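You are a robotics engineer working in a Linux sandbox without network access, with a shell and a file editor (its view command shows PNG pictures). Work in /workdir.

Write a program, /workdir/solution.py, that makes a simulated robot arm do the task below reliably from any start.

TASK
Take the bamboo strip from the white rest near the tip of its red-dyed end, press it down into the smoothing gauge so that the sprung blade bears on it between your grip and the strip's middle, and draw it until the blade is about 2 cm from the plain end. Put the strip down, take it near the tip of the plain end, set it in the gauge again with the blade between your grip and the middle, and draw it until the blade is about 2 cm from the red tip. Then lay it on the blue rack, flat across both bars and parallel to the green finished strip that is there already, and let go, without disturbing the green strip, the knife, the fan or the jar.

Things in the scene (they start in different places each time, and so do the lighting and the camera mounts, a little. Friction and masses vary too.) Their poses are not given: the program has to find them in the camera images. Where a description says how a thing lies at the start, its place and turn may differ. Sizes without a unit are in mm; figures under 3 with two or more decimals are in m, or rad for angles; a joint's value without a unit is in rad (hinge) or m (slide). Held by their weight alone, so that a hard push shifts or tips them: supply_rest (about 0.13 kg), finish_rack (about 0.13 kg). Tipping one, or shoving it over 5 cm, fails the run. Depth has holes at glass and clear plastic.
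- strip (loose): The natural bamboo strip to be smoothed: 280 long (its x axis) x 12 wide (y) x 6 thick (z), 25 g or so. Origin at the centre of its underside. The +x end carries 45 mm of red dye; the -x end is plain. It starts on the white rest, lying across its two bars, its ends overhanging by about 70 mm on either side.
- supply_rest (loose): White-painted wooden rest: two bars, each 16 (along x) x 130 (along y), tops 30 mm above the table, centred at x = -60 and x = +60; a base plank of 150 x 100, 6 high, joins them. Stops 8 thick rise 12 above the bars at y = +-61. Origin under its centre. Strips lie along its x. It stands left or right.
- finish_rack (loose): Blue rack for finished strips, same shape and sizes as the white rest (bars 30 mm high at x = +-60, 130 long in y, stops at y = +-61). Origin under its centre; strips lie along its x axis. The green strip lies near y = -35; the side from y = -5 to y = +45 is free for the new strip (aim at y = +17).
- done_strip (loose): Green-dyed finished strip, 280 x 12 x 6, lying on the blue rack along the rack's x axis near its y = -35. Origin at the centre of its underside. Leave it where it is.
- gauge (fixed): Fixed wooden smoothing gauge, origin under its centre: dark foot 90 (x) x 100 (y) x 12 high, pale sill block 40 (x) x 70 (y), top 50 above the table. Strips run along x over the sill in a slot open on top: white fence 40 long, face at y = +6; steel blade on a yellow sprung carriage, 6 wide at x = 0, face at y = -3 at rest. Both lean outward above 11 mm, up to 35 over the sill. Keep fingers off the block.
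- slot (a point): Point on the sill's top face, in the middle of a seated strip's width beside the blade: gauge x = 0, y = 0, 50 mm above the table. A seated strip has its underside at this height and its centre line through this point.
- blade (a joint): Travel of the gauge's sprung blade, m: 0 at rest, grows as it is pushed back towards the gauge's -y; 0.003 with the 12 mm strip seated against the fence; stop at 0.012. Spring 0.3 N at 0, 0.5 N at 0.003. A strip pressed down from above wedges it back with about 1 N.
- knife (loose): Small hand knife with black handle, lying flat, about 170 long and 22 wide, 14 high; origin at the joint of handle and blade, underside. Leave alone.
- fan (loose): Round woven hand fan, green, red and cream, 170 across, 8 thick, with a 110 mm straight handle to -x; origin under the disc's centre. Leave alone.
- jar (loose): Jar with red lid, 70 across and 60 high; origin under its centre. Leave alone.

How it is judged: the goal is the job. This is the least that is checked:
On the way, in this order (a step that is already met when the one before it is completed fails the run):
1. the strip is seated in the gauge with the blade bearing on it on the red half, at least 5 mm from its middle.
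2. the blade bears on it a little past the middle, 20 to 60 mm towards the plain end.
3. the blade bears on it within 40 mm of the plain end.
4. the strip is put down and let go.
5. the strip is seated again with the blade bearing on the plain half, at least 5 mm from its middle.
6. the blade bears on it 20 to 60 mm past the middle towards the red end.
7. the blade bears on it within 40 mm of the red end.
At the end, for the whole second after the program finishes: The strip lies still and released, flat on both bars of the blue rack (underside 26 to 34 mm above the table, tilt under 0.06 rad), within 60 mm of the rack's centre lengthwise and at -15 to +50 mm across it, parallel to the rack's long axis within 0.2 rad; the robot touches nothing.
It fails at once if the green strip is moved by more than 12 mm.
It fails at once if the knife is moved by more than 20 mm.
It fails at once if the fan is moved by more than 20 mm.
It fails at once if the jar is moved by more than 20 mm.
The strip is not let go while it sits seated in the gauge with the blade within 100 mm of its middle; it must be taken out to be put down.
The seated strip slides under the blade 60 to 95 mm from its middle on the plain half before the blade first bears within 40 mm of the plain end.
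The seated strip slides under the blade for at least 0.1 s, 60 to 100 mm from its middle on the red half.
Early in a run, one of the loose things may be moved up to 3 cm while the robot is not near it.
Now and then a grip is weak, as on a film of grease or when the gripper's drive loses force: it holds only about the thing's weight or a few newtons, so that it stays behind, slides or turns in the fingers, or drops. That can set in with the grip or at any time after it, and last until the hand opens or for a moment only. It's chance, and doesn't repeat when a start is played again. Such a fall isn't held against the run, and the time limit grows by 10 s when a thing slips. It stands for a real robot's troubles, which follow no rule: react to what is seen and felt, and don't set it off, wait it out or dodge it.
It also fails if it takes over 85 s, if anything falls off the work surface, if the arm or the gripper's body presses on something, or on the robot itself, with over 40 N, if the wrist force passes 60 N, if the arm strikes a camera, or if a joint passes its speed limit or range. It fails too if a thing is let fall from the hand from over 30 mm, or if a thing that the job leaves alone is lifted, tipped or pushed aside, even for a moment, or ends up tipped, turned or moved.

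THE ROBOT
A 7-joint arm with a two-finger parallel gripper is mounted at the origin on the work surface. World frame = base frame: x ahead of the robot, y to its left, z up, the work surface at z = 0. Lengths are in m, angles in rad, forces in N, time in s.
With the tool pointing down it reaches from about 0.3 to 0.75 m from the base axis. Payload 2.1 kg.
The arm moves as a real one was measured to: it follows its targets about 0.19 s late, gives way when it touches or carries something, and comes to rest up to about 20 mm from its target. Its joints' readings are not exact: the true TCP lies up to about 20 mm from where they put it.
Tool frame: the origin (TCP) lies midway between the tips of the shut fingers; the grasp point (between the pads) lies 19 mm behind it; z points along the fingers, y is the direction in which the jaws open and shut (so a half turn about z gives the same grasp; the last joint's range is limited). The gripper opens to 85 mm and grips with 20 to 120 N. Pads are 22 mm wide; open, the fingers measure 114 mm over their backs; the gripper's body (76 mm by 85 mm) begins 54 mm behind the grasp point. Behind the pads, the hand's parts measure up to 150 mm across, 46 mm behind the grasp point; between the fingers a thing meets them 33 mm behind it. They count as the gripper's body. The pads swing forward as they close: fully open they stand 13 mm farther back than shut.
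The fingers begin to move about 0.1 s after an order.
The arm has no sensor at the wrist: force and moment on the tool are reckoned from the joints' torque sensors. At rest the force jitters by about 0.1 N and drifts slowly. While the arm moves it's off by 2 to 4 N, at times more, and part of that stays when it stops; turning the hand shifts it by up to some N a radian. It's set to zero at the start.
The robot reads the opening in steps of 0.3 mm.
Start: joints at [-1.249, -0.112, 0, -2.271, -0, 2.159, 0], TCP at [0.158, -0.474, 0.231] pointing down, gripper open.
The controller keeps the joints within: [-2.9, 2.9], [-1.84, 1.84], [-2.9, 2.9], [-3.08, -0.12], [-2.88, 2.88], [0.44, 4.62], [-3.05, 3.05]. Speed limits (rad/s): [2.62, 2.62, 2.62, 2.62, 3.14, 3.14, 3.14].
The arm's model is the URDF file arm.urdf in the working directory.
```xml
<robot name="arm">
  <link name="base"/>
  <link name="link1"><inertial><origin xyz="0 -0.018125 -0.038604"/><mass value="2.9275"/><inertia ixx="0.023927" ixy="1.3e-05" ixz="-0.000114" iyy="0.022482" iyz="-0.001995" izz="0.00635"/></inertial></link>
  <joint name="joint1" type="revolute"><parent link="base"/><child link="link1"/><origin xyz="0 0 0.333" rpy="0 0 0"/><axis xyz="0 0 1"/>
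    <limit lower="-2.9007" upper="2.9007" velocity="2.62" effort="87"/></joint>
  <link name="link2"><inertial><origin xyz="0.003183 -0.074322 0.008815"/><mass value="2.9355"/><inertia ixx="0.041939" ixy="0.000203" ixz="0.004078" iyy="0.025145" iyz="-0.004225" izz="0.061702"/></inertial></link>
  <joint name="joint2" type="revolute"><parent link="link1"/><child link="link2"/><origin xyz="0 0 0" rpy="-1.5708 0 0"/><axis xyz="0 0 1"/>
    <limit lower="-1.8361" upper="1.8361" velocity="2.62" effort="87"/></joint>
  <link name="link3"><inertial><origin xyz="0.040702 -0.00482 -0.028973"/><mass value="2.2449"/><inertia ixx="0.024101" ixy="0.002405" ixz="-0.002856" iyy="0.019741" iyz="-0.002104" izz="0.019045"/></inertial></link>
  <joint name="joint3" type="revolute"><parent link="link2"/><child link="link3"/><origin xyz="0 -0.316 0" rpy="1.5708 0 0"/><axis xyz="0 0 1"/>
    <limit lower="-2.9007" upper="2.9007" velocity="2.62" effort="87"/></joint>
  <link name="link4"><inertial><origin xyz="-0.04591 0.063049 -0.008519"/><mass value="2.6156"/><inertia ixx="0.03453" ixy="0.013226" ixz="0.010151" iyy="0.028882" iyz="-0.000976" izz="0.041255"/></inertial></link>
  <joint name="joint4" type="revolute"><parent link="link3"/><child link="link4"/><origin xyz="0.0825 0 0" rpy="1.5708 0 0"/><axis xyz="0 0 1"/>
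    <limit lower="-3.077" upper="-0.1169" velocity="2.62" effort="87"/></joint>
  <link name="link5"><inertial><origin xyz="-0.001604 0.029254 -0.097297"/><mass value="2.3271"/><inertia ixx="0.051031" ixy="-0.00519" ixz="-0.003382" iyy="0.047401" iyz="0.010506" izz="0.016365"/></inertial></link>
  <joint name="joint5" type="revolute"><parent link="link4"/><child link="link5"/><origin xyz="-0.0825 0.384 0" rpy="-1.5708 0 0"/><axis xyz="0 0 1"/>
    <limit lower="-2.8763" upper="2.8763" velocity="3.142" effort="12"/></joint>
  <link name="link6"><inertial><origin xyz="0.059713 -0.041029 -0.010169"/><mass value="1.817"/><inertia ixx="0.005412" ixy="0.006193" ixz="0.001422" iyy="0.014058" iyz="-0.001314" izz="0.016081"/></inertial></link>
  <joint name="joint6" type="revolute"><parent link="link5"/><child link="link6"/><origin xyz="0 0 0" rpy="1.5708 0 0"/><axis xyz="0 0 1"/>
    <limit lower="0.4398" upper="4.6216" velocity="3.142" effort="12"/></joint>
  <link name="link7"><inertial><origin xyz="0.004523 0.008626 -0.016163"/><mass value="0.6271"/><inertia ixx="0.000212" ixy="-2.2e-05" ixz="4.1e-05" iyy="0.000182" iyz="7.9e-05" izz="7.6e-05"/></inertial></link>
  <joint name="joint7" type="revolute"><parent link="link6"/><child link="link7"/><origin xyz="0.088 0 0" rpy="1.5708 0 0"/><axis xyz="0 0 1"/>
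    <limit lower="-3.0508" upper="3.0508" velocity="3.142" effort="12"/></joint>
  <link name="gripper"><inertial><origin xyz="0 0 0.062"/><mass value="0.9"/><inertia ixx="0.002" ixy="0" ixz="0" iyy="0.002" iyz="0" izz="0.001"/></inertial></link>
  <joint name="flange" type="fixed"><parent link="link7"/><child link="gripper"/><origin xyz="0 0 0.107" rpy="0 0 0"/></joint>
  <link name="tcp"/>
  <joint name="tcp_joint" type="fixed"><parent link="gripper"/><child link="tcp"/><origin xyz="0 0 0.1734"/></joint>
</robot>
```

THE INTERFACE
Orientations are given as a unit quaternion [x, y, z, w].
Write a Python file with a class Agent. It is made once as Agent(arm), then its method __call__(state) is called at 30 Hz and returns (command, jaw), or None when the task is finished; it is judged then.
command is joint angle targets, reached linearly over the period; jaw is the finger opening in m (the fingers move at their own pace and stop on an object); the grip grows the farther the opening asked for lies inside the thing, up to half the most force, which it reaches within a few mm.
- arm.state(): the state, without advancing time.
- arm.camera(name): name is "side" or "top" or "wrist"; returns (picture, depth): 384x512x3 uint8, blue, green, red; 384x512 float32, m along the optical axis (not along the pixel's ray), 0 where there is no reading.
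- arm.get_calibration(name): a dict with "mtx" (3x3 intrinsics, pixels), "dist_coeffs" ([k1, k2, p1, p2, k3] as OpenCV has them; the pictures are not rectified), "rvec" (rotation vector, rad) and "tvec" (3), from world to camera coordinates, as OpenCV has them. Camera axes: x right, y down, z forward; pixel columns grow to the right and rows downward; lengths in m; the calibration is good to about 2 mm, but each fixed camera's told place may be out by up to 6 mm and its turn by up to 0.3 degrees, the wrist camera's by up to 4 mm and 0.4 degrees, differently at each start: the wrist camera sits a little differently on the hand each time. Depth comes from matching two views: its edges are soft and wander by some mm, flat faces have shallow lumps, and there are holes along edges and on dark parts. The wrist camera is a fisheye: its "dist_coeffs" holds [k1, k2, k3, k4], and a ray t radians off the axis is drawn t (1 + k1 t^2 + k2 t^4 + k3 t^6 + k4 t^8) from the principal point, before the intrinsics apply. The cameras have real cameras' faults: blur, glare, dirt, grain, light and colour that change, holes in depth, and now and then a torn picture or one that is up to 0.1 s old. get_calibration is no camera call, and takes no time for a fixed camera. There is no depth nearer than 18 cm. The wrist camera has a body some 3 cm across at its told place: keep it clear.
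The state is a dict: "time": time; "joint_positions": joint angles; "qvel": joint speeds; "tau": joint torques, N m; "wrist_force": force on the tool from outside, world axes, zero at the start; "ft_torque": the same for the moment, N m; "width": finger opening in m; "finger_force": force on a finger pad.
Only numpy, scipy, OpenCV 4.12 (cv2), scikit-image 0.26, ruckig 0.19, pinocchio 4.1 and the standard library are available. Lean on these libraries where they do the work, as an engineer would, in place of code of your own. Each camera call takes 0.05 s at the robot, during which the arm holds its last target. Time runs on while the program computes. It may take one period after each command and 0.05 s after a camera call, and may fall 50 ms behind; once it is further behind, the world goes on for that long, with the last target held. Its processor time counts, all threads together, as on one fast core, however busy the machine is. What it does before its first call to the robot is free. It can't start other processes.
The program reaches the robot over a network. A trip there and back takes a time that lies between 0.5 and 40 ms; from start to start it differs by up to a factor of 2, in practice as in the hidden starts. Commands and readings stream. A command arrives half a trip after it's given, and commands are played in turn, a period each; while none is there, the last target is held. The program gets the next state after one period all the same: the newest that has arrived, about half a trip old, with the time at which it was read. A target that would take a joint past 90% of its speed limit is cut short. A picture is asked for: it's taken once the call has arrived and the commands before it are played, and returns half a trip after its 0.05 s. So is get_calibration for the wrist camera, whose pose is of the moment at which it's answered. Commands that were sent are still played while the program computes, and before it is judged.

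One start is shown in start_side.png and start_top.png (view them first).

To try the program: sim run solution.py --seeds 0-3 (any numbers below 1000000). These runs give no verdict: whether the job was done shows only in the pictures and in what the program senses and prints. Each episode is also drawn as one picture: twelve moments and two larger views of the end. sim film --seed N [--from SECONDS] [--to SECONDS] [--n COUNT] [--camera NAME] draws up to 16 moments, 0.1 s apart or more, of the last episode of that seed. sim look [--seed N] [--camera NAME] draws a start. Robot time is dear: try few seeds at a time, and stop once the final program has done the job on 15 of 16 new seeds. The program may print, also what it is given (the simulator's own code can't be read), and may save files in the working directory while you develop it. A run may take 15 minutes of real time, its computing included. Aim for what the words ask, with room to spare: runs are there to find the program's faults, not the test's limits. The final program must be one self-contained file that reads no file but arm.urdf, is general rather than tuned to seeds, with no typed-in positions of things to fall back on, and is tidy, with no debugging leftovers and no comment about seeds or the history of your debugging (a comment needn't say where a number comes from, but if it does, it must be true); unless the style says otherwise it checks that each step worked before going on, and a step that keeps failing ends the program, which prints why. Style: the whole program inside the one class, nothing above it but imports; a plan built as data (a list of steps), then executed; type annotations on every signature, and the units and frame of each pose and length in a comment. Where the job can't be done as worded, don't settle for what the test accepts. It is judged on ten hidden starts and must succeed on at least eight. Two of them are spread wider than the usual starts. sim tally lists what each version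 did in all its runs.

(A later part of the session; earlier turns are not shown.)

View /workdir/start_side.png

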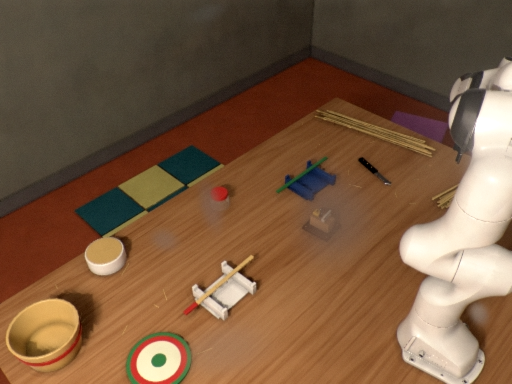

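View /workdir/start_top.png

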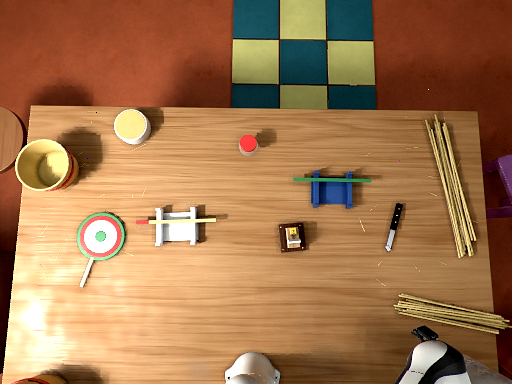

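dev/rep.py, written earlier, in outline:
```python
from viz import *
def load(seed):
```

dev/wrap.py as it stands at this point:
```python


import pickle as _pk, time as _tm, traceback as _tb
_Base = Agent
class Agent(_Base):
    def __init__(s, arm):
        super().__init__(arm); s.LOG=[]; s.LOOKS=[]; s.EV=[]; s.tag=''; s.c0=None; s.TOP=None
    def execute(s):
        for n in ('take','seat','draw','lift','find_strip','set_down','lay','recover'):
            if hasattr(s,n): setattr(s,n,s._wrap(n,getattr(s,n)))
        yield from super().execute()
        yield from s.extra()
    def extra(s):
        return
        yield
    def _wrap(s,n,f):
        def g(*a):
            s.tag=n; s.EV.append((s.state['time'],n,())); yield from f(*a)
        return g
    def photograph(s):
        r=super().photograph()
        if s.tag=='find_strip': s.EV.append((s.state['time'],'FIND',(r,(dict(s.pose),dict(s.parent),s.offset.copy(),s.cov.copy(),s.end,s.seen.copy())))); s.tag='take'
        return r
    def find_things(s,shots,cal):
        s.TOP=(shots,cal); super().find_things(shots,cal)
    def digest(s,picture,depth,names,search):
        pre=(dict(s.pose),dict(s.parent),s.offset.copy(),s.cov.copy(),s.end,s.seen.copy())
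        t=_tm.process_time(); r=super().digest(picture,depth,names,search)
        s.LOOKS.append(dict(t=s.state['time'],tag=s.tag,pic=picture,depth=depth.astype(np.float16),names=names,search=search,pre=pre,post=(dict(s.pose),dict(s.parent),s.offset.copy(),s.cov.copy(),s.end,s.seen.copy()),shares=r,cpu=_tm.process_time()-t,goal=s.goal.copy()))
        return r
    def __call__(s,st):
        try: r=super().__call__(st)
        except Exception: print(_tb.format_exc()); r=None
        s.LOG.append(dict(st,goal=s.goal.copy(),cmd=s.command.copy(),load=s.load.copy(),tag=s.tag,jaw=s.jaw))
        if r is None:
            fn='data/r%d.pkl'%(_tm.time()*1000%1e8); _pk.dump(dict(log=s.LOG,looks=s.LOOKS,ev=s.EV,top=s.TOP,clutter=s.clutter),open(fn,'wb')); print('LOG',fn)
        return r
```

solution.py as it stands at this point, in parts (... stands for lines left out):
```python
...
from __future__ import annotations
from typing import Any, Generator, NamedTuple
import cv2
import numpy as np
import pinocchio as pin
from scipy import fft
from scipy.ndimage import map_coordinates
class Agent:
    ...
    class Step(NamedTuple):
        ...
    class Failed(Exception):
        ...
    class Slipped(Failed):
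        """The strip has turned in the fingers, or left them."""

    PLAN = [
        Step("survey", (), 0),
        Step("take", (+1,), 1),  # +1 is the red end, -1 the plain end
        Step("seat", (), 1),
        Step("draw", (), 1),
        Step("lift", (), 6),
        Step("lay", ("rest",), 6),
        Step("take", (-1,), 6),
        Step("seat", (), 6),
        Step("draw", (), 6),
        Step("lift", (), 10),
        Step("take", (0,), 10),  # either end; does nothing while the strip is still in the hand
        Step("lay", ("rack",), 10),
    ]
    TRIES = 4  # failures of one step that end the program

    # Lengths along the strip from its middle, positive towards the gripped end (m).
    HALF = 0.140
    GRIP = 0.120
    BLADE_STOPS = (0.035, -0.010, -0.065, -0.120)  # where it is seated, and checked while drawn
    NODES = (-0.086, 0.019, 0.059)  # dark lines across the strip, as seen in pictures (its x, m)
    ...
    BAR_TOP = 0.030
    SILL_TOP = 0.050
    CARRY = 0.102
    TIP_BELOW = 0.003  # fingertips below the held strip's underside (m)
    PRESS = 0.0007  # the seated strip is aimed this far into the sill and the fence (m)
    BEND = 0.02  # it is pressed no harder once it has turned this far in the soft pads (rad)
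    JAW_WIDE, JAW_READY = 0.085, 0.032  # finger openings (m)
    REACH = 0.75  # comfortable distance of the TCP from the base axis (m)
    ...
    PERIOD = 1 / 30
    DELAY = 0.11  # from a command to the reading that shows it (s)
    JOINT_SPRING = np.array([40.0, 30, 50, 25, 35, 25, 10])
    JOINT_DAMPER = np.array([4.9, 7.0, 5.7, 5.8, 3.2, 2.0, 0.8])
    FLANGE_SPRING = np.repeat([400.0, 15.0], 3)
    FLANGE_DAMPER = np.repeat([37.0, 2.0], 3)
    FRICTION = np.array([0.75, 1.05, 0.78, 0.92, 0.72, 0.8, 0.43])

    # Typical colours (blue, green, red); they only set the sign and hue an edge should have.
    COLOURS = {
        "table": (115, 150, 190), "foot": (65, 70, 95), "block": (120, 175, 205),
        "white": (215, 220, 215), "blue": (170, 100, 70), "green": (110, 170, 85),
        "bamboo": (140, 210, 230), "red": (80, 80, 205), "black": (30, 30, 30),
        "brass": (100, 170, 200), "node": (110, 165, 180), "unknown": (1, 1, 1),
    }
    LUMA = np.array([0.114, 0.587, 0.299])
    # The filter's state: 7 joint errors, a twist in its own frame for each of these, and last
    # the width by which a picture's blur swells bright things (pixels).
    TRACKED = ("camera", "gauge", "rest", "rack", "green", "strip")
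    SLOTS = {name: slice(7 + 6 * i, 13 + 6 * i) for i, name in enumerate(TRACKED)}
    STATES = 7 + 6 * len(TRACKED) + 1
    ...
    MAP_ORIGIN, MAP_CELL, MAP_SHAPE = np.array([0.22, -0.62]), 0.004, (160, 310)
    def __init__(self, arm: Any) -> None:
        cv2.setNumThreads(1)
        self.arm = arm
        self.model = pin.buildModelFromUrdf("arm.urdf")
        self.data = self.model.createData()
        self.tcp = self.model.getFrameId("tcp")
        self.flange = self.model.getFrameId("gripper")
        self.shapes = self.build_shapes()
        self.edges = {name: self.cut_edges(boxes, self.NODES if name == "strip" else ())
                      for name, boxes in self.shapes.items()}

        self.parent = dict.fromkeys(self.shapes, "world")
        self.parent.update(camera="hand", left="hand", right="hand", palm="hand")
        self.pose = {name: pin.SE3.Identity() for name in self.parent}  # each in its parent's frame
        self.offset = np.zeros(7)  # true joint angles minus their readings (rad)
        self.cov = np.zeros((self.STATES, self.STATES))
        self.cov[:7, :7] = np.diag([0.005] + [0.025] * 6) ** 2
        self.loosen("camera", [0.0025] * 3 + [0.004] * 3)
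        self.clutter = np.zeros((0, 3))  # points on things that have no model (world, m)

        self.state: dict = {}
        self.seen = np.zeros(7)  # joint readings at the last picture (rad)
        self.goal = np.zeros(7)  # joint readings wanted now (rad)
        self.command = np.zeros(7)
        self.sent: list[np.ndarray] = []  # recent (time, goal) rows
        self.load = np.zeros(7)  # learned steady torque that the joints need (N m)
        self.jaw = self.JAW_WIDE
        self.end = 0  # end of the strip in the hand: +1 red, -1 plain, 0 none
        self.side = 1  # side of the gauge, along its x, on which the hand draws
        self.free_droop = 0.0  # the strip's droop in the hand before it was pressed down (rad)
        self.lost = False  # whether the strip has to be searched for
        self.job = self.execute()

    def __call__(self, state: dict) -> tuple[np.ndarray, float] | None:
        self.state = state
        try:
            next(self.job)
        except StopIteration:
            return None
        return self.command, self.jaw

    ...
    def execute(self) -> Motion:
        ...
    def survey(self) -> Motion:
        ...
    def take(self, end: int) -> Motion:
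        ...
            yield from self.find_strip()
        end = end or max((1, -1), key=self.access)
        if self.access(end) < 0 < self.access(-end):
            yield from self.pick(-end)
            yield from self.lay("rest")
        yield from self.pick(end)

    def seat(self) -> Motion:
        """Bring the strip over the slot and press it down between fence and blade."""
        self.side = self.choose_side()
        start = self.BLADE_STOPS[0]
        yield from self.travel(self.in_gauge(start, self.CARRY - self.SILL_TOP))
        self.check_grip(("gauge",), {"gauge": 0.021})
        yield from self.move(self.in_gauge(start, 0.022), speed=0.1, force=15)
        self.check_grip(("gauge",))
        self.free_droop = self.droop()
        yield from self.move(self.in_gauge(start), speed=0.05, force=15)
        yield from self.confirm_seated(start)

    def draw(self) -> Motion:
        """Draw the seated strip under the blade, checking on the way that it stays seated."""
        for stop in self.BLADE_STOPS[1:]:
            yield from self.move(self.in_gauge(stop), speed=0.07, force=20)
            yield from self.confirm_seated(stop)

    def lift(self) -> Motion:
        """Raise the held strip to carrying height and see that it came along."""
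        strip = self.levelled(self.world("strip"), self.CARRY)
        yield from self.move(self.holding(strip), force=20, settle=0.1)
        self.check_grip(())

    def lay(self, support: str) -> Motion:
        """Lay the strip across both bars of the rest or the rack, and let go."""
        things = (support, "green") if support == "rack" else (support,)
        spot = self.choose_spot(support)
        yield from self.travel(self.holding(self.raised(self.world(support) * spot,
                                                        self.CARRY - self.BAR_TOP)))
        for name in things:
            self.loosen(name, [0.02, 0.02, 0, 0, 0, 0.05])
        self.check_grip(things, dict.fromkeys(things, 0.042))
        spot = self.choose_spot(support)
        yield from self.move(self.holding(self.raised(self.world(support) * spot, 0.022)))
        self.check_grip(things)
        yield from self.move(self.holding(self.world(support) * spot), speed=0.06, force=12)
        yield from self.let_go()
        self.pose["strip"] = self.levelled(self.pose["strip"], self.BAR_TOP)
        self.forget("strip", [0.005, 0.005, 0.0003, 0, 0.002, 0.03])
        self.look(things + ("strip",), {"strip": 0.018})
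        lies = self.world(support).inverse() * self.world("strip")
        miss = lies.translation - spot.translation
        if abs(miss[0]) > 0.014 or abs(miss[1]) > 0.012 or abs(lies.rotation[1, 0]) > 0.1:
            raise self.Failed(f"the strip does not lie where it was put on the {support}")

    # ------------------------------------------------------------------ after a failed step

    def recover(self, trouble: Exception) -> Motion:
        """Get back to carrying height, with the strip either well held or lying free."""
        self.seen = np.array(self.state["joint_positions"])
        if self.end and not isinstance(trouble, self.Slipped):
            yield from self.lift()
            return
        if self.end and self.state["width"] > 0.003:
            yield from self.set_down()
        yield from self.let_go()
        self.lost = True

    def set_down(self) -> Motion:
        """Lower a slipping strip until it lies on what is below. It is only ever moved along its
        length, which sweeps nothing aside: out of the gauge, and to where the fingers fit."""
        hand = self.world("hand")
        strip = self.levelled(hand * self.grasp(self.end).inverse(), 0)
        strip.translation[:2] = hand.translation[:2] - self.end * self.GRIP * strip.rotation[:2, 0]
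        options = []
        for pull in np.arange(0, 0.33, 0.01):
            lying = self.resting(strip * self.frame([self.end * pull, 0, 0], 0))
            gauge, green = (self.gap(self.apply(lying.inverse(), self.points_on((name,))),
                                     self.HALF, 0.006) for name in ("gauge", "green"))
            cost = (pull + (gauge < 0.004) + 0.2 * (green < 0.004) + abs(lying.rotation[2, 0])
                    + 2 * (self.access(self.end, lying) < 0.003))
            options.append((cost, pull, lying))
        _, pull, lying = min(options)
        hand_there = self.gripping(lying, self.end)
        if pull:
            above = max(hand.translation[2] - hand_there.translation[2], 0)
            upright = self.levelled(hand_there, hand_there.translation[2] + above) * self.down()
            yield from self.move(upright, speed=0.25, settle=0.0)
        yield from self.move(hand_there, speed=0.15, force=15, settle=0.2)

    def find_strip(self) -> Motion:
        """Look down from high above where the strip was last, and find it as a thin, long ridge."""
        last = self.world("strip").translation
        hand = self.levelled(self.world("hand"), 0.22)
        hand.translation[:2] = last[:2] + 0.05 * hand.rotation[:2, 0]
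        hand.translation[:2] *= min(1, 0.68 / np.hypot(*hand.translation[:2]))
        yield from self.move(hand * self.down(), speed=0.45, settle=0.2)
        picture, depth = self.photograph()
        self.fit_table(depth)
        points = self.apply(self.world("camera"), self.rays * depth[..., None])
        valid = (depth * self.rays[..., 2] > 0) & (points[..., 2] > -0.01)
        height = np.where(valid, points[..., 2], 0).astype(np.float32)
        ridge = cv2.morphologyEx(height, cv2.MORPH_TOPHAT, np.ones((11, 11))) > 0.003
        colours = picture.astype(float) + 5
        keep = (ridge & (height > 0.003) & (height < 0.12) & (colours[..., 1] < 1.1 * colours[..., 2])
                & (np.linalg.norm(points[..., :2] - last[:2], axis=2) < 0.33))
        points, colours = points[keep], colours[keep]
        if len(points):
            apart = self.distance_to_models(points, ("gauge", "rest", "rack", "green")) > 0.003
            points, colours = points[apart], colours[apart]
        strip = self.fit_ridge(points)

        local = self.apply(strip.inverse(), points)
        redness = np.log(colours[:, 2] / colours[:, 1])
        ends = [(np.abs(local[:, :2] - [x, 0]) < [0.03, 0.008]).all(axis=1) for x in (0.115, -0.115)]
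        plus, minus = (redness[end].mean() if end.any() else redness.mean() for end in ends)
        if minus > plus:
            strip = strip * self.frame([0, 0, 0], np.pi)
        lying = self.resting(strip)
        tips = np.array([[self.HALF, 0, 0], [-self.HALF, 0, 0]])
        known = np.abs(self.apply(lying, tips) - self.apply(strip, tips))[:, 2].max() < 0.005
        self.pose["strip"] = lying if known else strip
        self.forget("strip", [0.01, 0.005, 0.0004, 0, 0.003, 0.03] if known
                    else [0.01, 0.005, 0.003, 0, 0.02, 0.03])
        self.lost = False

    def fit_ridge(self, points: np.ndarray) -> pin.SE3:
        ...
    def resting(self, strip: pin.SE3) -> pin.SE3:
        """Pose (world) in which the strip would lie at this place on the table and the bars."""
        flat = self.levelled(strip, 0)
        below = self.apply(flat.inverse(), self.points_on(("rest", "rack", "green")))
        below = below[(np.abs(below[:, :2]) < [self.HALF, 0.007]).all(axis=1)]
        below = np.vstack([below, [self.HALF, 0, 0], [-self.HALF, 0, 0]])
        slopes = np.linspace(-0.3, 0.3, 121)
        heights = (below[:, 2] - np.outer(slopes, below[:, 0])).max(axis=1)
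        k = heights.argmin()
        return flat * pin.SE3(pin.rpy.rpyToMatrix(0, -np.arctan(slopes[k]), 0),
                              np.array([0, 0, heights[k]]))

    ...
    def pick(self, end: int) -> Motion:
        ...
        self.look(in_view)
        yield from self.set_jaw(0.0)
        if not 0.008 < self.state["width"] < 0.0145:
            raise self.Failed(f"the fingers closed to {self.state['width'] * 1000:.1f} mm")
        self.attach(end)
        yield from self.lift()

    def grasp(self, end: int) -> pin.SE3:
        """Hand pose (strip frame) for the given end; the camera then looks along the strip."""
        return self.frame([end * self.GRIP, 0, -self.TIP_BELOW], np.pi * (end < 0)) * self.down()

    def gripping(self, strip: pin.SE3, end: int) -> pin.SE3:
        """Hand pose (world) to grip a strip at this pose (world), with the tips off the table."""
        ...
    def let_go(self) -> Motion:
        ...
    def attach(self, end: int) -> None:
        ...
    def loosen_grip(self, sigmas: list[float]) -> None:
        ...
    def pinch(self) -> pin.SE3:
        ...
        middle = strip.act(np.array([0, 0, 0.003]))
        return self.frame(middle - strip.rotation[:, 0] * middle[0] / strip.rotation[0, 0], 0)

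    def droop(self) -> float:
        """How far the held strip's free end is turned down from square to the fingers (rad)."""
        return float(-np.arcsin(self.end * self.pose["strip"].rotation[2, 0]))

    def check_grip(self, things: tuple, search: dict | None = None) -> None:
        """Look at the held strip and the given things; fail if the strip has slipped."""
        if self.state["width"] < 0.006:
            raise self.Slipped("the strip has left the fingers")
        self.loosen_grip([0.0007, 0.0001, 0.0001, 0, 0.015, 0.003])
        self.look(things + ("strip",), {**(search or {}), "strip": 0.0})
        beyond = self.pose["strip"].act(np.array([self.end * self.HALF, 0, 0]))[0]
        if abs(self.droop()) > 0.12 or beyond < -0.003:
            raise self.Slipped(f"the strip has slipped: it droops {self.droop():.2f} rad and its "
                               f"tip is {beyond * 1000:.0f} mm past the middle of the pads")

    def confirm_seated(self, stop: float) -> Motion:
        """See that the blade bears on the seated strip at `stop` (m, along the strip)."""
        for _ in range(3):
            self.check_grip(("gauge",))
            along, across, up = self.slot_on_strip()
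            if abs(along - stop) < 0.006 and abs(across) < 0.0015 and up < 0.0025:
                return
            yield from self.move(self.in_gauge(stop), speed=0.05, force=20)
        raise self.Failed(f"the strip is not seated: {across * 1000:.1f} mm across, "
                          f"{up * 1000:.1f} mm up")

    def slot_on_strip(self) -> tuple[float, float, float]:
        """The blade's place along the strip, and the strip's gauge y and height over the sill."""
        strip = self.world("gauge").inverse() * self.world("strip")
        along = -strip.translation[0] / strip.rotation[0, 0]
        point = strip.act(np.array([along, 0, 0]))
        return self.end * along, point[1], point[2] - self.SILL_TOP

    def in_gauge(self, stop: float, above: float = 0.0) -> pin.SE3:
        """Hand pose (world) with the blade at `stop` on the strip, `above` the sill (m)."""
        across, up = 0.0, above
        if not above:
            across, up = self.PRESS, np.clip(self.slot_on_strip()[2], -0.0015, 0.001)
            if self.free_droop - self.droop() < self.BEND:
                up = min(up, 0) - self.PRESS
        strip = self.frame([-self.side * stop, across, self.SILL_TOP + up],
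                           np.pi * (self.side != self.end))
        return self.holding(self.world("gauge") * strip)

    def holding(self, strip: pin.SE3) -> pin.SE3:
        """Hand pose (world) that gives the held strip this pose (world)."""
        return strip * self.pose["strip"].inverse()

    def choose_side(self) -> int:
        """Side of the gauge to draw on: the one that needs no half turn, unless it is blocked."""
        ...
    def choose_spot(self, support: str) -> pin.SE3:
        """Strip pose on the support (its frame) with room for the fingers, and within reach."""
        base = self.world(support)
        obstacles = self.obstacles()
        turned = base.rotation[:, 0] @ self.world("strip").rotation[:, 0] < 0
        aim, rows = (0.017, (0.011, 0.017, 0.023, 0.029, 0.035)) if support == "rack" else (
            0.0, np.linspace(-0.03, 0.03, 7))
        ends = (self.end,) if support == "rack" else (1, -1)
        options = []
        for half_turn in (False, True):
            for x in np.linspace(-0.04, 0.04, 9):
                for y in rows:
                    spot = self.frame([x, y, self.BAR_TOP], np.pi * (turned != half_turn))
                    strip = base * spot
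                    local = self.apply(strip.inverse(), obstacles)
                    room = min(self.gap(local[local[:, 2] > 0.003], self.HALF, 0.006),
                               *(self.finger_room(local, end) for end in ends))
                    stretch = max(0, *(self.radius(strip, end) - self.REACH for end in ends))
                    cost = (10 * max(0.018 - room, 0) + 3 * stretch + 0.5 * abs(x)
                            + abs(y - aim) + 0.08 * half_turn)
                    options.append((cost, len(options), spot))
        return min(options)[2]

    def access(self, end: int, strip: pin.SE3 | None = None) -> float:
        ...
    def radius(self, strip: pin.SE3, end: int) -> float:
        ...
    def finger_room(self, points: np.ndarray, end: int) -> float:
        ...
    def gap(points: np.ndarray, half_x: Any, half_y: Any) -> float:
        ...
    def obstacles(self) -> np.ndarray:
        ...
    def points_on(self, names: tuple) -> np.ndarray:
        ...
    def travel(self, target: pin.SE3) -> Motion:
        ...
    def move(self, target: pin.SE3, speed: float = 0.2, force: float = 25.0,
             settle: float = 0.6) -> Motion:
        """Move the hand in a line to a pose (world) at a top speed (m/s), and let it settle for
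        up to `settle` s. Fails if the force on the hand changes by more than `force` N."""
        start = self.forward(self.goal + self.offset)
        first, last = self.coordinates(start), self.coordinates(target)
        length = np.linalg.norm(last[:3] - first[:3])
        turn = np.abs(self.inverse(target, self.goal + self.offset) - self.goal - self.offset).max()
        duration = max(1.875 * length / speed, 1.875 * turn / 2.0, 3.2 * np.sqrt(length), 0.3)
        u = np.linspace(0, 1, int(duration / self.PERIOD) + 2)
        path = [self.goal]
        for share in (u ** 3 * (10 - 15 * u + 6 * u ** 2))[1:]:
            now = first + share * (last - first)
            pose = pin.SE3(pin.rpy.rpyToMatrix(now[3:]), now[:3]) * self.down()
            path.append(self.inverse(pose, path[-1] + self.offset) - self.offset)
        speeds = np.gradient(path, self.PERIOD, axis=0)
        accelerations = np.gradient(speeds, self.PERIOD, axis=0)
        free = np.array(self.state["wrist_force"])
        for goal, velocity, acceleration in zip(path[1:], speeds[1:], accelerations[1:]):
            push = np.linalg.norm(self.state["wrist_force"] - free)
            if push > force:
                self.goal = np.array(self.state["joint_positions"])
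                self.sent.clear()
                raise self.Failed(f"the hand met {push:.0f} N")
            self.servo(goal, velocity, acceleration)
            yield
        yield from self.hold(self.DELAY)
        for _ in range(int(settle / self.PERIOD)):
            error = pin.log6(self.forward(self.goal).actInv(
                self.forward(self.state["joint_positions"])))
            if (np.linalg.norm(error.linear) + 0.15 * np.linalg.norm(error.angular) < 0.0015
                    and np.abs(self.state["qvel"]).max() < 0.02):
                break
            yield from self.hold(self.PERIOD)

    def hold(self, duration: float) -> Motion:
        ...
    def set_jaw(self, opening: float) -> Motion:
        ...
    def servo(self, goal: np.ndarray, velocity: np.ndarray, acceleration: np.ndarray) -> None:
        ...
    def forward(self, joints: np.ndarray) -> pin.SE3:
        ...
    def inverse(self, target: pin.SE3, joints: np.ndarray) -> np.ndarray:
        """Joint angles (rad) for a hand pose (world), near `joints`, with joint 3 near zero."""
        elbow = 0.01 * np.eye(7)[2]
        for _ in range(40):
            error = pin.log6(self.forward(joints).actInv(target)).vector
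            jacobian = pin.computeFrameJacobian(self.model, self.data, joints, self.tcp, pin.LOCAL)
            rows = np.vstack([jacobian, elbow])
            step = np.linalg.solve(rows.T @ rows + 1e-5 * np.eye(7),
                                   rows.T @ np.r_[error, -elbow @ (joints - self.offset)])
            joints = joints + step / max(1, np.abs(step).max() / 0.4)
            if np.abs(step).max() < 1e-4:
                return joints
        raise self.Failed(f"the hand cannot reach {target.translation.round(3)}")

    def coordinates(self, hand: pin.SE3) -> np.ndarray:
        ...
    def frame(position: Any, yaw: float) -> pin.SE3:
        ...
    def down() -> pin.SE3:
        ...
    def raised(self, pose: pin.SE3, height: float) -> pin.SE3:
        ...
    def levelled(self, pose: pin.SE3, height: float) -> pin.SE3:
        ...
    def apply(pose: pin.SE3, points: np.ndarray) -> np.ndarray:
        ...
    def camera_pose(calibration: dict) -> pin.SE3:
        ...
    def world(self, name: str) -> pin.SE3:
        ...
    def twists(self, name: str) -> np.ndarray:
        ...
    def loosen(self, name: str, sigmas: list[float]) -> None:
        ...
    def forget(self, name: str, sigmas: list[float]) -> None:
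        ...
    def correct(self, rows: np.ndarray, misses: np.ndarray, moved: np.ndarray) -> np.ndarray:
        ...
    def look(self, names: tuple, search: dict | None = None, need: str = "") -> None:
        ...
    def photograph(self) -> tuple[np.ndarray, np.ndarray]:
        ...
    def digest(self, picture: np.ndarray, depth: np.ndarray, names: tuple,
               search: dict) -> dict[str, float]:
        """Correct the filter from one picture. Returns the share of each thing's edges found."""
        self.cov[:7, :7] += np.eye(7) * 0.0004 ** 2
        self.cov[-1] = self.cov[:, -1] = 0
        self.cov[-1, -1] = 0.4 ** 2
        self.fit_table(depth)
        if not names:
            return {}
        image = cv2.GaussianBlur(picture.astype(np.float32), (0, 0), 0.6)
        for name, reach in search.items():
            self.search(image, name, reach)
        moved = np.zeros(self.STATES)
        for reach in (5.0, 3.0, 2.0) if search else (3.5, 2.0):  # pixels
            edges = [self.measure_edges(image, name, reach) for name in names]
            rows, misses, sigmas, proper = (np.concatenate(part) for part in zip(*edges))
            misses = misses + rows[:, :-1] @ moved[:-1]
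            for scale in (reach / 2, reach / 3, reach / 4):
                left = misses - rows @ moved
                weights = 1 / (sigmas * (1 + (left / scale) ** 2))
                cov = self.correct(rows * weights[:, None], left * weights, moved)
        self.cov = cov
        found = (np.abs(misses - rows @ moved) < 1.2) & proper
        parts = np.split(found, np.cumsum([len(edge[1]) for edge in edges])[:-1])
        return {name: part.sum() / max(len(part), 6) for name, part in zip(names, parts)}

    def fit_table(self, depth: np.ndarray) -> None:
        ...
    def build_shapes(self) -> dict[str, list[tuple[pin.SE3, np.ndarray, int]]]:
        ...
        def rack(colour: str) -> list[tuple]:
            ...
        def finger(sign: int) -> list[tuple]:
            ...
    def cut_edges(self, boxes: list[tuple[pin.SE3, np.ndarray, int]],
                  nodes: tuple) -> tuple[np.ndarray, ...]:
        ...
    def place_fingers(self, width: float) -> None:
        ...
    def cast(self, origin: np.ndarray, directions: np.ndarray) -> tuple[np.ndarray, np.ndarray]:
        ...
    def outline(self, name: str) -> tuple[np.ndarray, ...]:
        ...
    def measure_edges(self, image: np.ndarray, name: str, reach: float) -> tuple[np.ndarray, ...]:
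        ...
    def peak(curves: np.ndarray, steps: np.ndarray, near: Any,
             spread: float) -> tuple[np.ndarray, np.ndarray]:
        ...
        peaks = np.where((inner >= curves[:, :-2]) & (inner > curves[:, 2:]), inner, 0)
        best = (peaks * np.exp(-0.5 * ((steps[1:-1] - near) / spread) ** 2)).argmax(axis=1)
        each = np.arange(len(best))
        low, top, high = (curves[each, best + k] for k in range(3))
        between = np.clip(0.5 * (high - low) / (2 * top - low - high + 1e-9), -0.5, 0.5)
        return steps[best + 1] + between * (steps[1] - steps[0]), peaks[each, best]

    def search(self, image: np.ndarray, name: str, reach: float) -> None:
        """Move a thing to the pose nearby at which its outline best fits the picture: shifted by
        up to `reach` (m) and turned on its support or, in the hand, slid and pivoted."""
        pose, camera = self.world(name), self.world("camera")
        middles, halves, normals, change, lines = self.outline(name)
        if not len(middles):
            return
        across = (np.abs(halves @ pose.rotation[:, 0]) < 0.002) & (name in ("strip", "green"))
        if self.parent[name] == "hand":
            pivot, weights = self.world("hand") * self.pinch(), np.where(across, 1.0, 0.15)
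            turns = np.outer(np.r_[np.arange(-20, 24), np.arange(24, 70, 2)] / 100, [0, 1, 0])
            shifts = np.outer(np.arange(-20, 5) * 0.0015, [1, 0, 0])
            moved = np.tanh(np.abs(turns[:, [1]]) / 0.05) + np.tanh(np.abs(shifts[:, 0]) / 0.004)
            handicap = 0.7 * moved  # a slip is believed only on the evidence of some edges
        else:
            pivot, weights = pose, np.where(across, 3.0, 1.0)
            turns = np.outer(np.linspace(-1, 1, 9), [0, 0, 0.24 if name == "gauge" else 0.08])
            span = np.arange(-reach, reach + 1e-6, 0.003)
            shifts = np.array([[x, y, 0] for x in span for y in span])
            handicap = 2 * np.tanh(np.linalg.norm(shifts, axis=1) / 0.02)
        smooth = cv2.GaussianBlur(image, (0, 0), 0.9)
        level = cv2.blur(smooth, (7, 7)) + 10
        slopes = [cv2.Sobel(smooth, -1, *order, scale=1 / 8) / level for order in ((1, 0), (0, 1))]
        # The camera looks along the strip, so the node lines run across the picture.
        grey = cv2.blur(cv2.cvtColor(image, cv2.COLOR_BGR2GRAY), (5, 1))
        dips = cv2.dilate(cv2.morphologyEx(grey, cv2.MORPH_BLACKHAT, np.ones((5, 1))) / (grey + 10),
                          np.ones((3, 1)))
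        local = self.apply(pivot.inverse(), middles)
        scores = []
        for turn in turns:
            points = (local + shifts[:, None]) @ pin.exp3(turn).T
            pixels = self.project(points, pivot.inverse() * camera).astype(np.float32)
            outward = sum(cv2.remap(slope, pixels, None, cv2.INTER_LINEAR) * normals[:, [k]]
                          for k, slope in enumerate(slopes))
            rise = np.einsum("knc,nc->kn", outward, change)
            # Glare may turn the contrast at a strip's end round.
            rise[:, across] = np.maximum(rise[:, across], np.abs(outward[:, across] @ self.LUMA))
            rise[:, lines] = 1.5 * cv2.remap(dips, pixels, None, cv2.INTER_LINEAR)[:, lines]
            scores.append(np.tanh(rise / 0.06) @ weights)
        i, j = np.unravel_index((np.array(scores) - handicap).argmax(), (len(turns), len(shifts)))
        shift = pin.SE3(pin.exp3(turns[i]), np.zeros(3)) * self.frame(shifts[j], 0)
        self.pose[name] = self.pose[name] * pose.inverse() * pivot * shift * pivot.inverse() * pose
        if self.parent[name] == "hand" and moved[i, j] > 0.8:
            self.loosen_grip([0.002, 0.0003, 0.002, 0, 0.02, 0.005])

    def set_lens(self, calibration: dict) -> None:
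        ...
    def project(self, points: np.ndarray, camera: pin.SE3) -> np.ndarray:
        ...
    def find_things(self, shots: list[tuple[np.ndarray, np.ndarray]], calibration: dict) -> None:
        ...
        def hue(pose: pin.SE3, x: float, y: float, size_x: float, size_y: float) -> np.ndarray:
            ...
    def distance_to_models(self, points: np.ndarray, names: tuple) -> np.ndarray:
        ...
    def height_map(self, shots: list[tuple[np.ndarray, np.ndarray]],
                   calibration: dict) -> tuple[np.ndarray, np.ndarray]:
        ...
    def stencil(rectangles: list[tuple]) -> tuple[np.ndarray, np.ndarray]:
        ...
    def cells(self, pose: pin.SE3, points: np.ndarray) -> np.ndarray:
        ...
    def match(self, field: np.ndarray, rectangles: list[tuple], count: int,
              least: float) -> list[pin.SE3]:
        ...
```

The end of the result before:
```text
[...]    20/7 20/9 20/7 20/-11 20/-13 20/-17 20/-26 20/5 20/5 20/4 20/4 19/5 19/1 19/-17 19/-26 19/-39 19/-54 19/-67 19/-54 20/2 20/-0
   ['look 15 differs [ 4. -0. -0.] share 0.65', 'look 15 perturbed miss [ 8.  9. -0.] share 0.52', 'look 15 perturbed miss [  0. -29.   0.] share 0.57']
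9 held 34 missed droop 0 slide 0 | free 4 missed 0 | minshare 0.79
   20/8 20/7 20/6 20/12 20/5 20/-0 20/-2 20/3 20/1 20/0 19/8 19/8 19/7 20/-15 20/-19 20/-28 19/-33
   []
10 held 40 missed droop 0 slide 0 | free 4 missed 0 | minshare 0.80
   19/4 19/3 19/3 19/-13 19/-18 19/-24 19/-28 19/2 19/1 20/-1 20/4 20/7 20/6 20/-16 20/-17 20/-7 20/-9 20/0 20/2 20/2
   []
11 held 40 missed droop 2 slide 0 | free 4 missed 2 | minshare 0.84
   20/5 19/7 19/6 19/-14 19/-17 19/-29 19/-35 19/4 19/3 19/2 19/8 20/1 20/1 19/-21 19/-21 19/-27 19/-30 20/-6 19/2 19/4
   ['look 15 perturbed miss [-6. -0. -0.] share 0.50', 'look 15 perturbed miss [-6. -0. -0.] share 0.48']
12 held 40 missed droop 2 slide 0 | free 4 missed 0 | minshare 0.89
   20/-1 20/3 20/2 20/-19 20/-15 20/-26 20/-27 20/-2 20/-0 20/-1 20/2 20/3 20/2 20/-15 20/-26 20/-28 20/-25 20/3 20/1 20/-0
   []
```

```bash
cd /workdir; cat > dev/v2.py <<'E'
from rep import *
ims=[]
for a in sys.argv[1:]:
    seed,i=a.split(':');R,A=load(seed);L=R['looks'][int(i)];put(A,L['pre']);dep=L['depth'].astype(np.float32)
    sh=A.digest(L['pic'],dep,L['names'],L['search']);print(a,sh)
    ims.append(overlay(A,L['pic'],('strip',),(205,10,295,250),z=4))
    if not A.end:
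        W=A.apply(A.world('camera'),A.rays*dep[...,None]);z=cv2.applyColorMap(np.clip((W[...,2]+.005)/.05*255,0,255).astype(np.uint8),cv2.COLORMAP_TURBO);z[dep==0]=0
        ims.append(cv2.resize(z[10:250,225:275],None,fx=4,fy=4,interpolation=0))
cv2.imwrite('m.png',np.hstack(ims))
E
python3 dev/v2.py 1:11 1:12 8:15 11:15
```

View /workdir/m.png

View /workdir/pics/part_0_1.png

```text
1:11 {'strip': np.float64(0.9761904761904762)}
1:12 {'strip': np.float64(1.0)}
8:15 {'rest': np.float64(0.7796610169491526), 'strip': np.float64(0.6538461538461539), 'left': np.float64(0.8333333333333334), 'right': np.float64(0.6666666666666666)}
11:15 {'rest': np.float64(0.8), 'strip': np.float64(0.88), 'left': np.float64(0.5), 'right': np.float64(1.0)}
```

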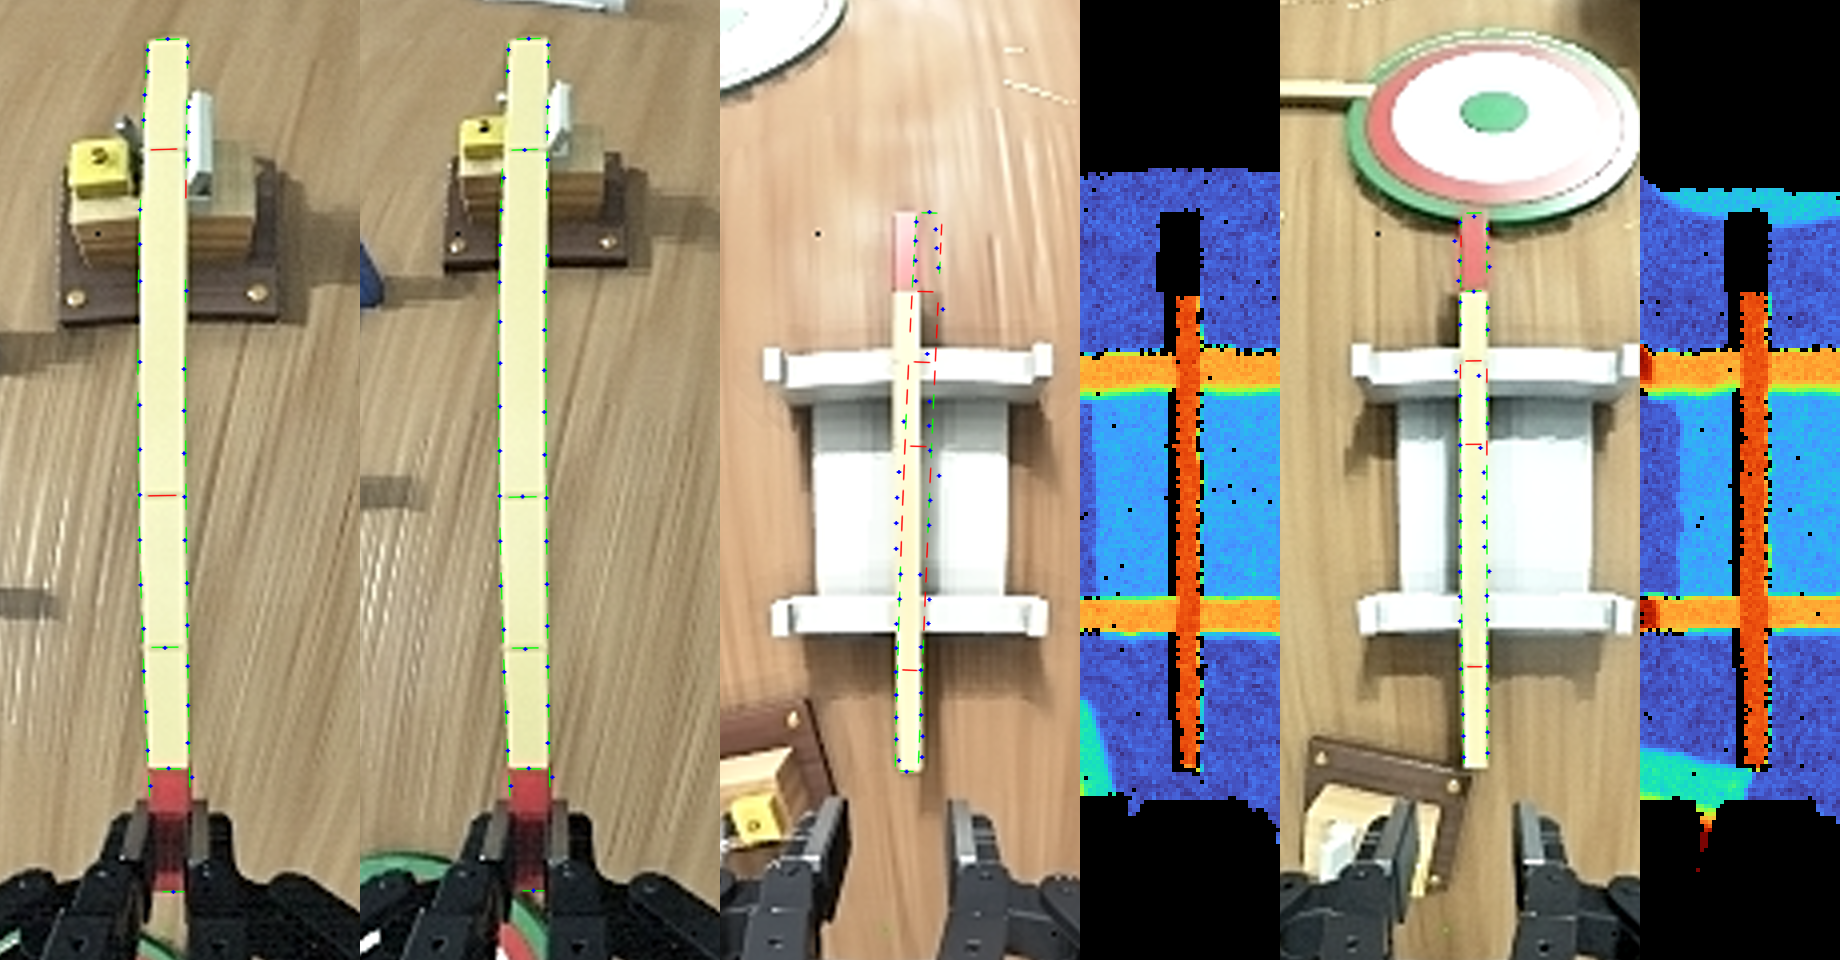

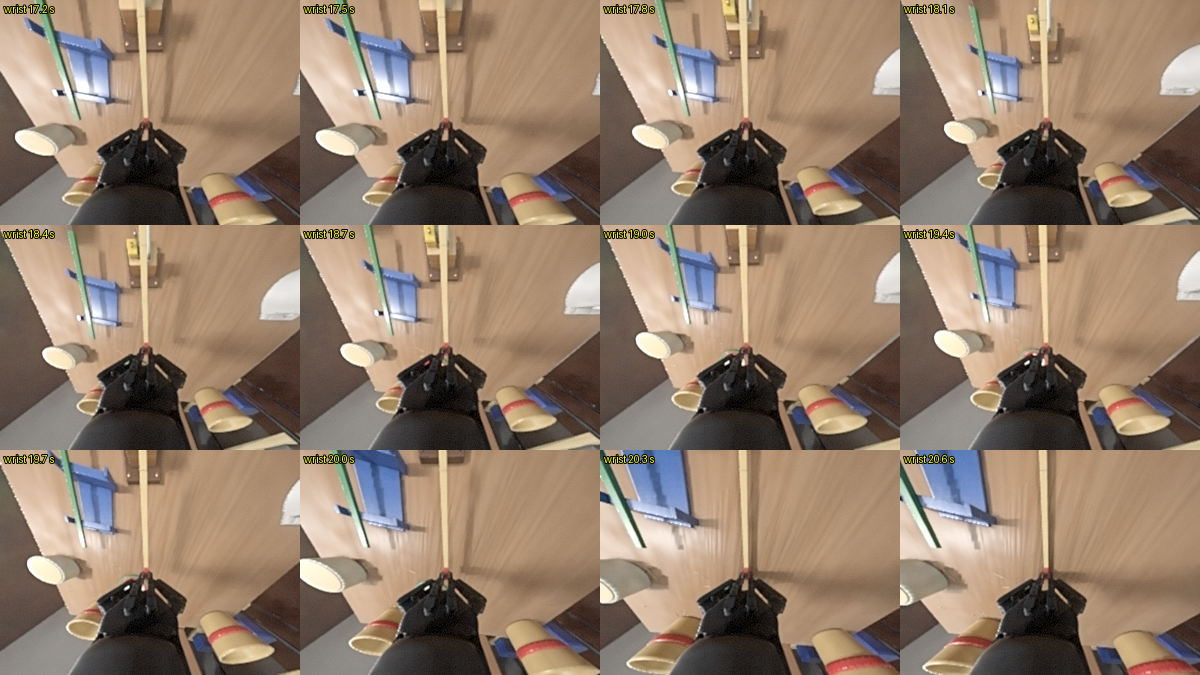

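```bash
cd /workdir; python3 - <<'E'
exec(open('dev/ed.py').read())
rep('"white": (215, 220, 215)','"white": (195, 200, 195)')
rep("self.search(image, name, reach)","self.search(image, depth, name, reach)")
rep("def search(self, image: np.ndarray, name","def search(self, image: np.ndarray, depth: np.ndarray, name")
rep('''            scores.append(np.tanh(rise / 0.06) @ weights)
''','''            inside = (pixels - 1.5 * normals).astype(np.float32)
            gaps = (cv2.remap(depth, inside, None, cv2.INTER_NEAREST)
                    - (points - eye.translation) @ eye.rotation[:, 2])
            scores.append(np.tanh(rise / 0.06) @ weights + trust * (np.abs(gaps) < 0.003).sum(axis=1))
''')
rep('''self.project(points, pivot.inverse() * camera).astype''','''self.project(points, eye).astype''')
rep('''        local = self.apply(pivot.inverse(), middles)
''','''        local, eye = self.apply(pivot.inverse(), middles), pivot.inverse() * camera
        trust = 1.0 if name == "strip" and not self.end else 0.0  # in the depth on its top face
''')
rep("for reach in (5.0, 3.0, 2.0) if search","for reach in (4.0, 3.0, 2.0) if search")
# ---- behaviour
rep('''        Step("lift", (), 6),''','''        Step("lift_out", (), 6),''')
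rep('''        Step("lift", (), 10),''','''        Step("lift_out", (), 10),''')
rep("TRIES = 4","TRIES = 5")
between("    PRESS = ","    JAW_WIDE,",'''    PRESS = 0.0007  # the seated strip is aimed this far into the sill and the fence (m) ...
    GIVE_UP, GIVE_ACROSS = 0.02, 0.004  # ... until it has turned this far in the soft pads (rad)
    FIRM = 8.0  # least finger force of a sound grip (N)
''')
rep('''        self.free_droop = 0.0  # the strip's droop in the hand before it was pressed down (rad)
''','''        self.unpressed = np.eye(3)  # the strip's rotation (hand frame) before it was seated
        self.carrying = False  # whether the strip hangs free in the fingers
''')
rep('''        self.state: dict = {}
''','''        self.state: dict = {}
        self.forces: list[np.ndarray] = []  # the last few readings of the force on the hand (N)
''')
rep('''        self.state = state
''','''        self.state = state
        self.forces = self.forces[-2:] + [state["wrist_force"]]
''')
between("    def seat(","    def lay(",'''    def seat(self) -> Motion:
        """Bring the strip over the slot and press it down between fence and blade."""
        self.side = self.choose_side()
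        start = self.BLADE_STOPS[0]
        yield from self.travel(self.in_gauge(start, 0.0, self.CARRY - self.SILL_TOP))
        yield from self.check_grip(("gauge",), {"gauge": 0.024})
        yield from self.move(self.in_gauge(start, 0.0, 0.022), speed=0.1, force=15)
        yield from self.check_grip(("gauge",))
        self.unpressed, self.carrying = self.pose["strip"].rotation.copy(), False
        yield from self.move(self.pressing(start), speed=0.05, force=15)
        yield from self.confirm_seated(start)

    def draw(self) -> Motion:
        """Draw the seated strip under the blade, checking on the way that it stays seated."""
        for stop in self.BLADE_STOPS[1:]:
            yield from self.move(self.pressing(stop), speed=0.07, force=20)
            yield from self.confirm_seated(stop)

    def lift_out(self) -> Motion:
        """Ease the strip off the fence and the sill, and lift it out of the slot."""
        pinch, held = self.pinch(), self.pose["strip"]
        spring_back = pin.SE3(self.unpressed @ held.rotation.T, np.zeros(3))
        self.pose["strip"] = pinch * spring_back * pinch.inverse() * held
        yield from self.move(self.in_gauge(self.BLADE_STOPS[-1], -0.001, 0.002), settle=0.0)
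        yield from self.lift()

''')
rep('''        self.check_grip(things, dict''','''        yield from self.check_grip(things, dict''')
rep('''        self.check_grip(things)
''','''        yield from self.check_grip(things)
        self.carrying = False
''')
between("    def recover(","    def set_down(",'''    def recover(self, trouble: Exception) -> Motion:
        """Get back to carrying height, with the strip either well held or lying free."""
        self.carrying = False
        yield from self.hold(0.3)  # the arm comes to rest
        self.seen = np.array(self.state["joint_positions"])
        if (self.end and not isinstance(trouble, self.Slipped)
                and self.state["finger_force"] > self.FIRM and abs(self.droop()) < 0.06):
            yield from self.lift()
            return
        if self.end and self.state["width"] > 0.003:
            yield from self.set_down()
        yield from self.let_go()
        self.lost = True

''')
between('''        options = []
        for pull in''','''    def find_strip(''','''        height = max(hand.translation[2], self.SILL_TOP)
        options = []
        for pull in np.arange(0, 0.33, 0.01):
            pulled = self.raised(strip * self.frame([self.end * pull, 0, 0], 0), height)
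            if options and self.access(self.end, pulled) < 0:
                break
            lying = self.resting(pulled)
            gauge, green = (self.gap(self.apply(pulled.inverse(), self.points_on((name,))),
                                     self.HALF, 0.006) for name in ("gauge", "green"))
            cost = (pull + 3 * (gauge < 0.004) + 0.2 * (green < 0.004) + abs(lying.rotation[2, 0])
                    + 2 * (self.access(self.end, lying) < 0.003))
            options.append((cost, pull, pulled, lying))
        _, pull, pulled, lying = min(options)
        if pull:
            yield from self.move(self.raised(pulled * self.grasp(self.end), self.TIP_BELOW),
                                 speed=0.25, settle=0.0)
        yield from self.move(self.raised(self.gripping(lying, self.end), 0.003), speed=0.15,
                             settle=0.2)

''')
rep('self.points_on(("rest", "rack", "green")))','self.points_on(("gauge", "rest", "rack", "green")))')
rep('''    def grasp(self, end''','''    def lift(self) -> Motion:
        """Raise the held strip to carrying height and see that it came along."""
        self.seen, self.carrying = np.array(self.state["joint_positions"]), True
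        strip = self.levelled(self.world("strip"), self.CARRY)
        yield from self.move(self.holding(strip), force=20, settle=0.1)
        yield from self.check_grip(())

    def grasp(self, end''')
between("    def check_grip(","    def confirm_seated(",'''    def check_grip(self, things: tuple, search: dict | None = None) -> Motion:
        """Look at the carried strip and the given things. If the strip has turned in the fingers,
        level it by tilting the hand; fail if it does not follow."""
        if self.watch_strip(things, search or {}) > 0.05:
            strip = self.world("strip")
            height = strip.act(np.array([self.end * self.GRIP, 0, 0]))[2]
            yield from self.move(self.holding(self.levelled(strip, height)), settle=0.2)
            if self.watch_strip(things, {}) > 0.05:
                raise self.Slipped("the strip turns freely in the fingers")

    def watch_strip(self, things: tuple, search: dict) -> float:
        """Look at the held strip and the given things. Returns how far the strip has pivoted in
        the fingers (rad), and fails if it has slipped too far."""
        if self.state["width"] < 0.006:
            raise self.Slipped("the strip has left the fingers")
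        before = self.droop()
        self.loosen_grip([0.0007, 0.0001, 0.0001, 0, 0.015, 0.003])
        self.look(things + ("strip",), {**search, "strip": 0.0})
        beyond = self.pose["strip"].act(np.array([self.end * self.HALF, 0, 0]))[0]
        if not -0.12 < self.droop() < 0.25 or beyond < -0.003:
            raise self.Slipped(f"the strip has slipped: it droops {self.droop():.2f} rad and its "
                               f"tip is {beyond * 1000:.0f} mm past the middle of the pads")
        return abs(self.droop() - before)

''')
rep('''            self.check_grip(("gauge",))
            along''','''            self.watch_strip(("gauge",), {})
            along''')
rep("self.move(self.in_gauge(stop), speed=0.05","self.move(self.pressing(stop), speed=0.05")
between("    def in_gauge(","    def holding(",'''    def in_gauge(self, stop: float, across: float, up: float) -> pin.SE3:
        """Hand pose (world) with the blade at `stop` on the strip, which lies at gauge y =
        `across` and `up` over the sill (m)."""
        strip = self.frame([-self.side * stop, across, self.SILL_TOP + up],
                           np.pi * (self.side != self.end))
        return self.holding(self.world("gauge") * strip)

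    def pressing(self, stop: float) -> pin.SE3:
        """Hand pose (world) that keeps the strip lightly on sill and fence, blade at `stop` (m)."""
        turned = -self.end * (self.pose["strip"].rotation - self.unpressed)[:, 0]
        give = self.world("gauge").rotation.T @ self.world("hand").rotation @ turned
        across, up = np.clip(self.slot_on_strip()[1:], -0.001, 0.001)
        return self.in_gauge(stop, across if -give[1] > self.GIVE_ACROSS else self.PRESS,
                             up if give[2] > self.GIVE_UP else min(up, 0) - self.PRESS)

''')
rep('''        free = np.array(self.state["wrist_force"])''','''        free = np.median(self.forces, axis=0)''')
rep('''np.linalg.norm(self.state["wrist_force"] - free)''','''np.linalg.norm(np.median(self.forces, axis=0) - free)''')
rep('''                raise self.Failed(f"the hand met {push:.0f} N")
''','''                raise self.Failed(f"the hand met {push:.0f} N")
            if self.carrying and self.state["finger_force"] < self.FIRM:
                raise self.Failed("the grip has gone weak")
''')
rep('''Fails if the force on the hand changes by more than `force` N."""''','''Stops and fails if the force on the hand changes by more than `force` N,
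        or if the grip on a carried strip weakens."""''')
rep('''            if np.abs(step).max() < 1e-4:
                return joints
''','''            if np.abs(step).max() < 1e-4 and np.abs(error).max() < 0.002:
                return joints
''')
save()
E
sed -i "s/'lift','find_strip'/'lift_out','find_strip'/" dev/wrap.py
OMP_NUM_THREADS=1 python3 dev/bench.py 0 1 2 4 6 8 9 11 12 | grep -v "^   [12]"
```

```text
0 held 46 missed droop 4 slide 1 | free 16 missed 2 | minshare 0.71
   ['look 15 differs [-12. -21.   0.] share 0.83', 'look 16 differs [-11. -21.   0.] share 0.86', 'look 17 differs [-11. -21.   0.] share 0.83', 'look 18 differs [-11. -21.  -0.] share 0.80', 'look 19 differs [-11. -21.  -0.] share 0.83', 'look 22 differs [-10.  16.  -3.] share 0.71', 'look 22 perturbed miss [-8. 14.  2.] share 0.69', 'look 22 perturbed miss [ 14. -15.   6.] share 0.46', 'look 35 differs [-9. 21.  0.] share 1.00']
1 held 38 missed droop 0 slide 0 | free 4 missed 0 | minshare 0.94
   []
2 held 44 missed droop 0 slide 0 | free 6 missed 0 | minshare 0.74
   []
4 held 40 missed droop 0 slide 0 | free 4 missed 0 | minshare 0.79
   []
6 held 68 missed droop 2 slide 0 | free 10 missed 0 | minshare 0.84
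   []
8 held 42 missed droop 1 slide 0 | free 4 missed 1 | minshare 0.79
   ['look 15 perturbed miss [ 3. -0. -0.] share 0.65']
9 held 34 missed droop 1 slide 0 | free 4 missed 0 | minshare 0.87
   []
11 held 40 missed droop 2 slide 0 | free 4 missed 0 | minshare 0.82
   []
12 held 40 missed droop 2 slide 0 | free 4 missed 0 | minshare 0.89
   []
```

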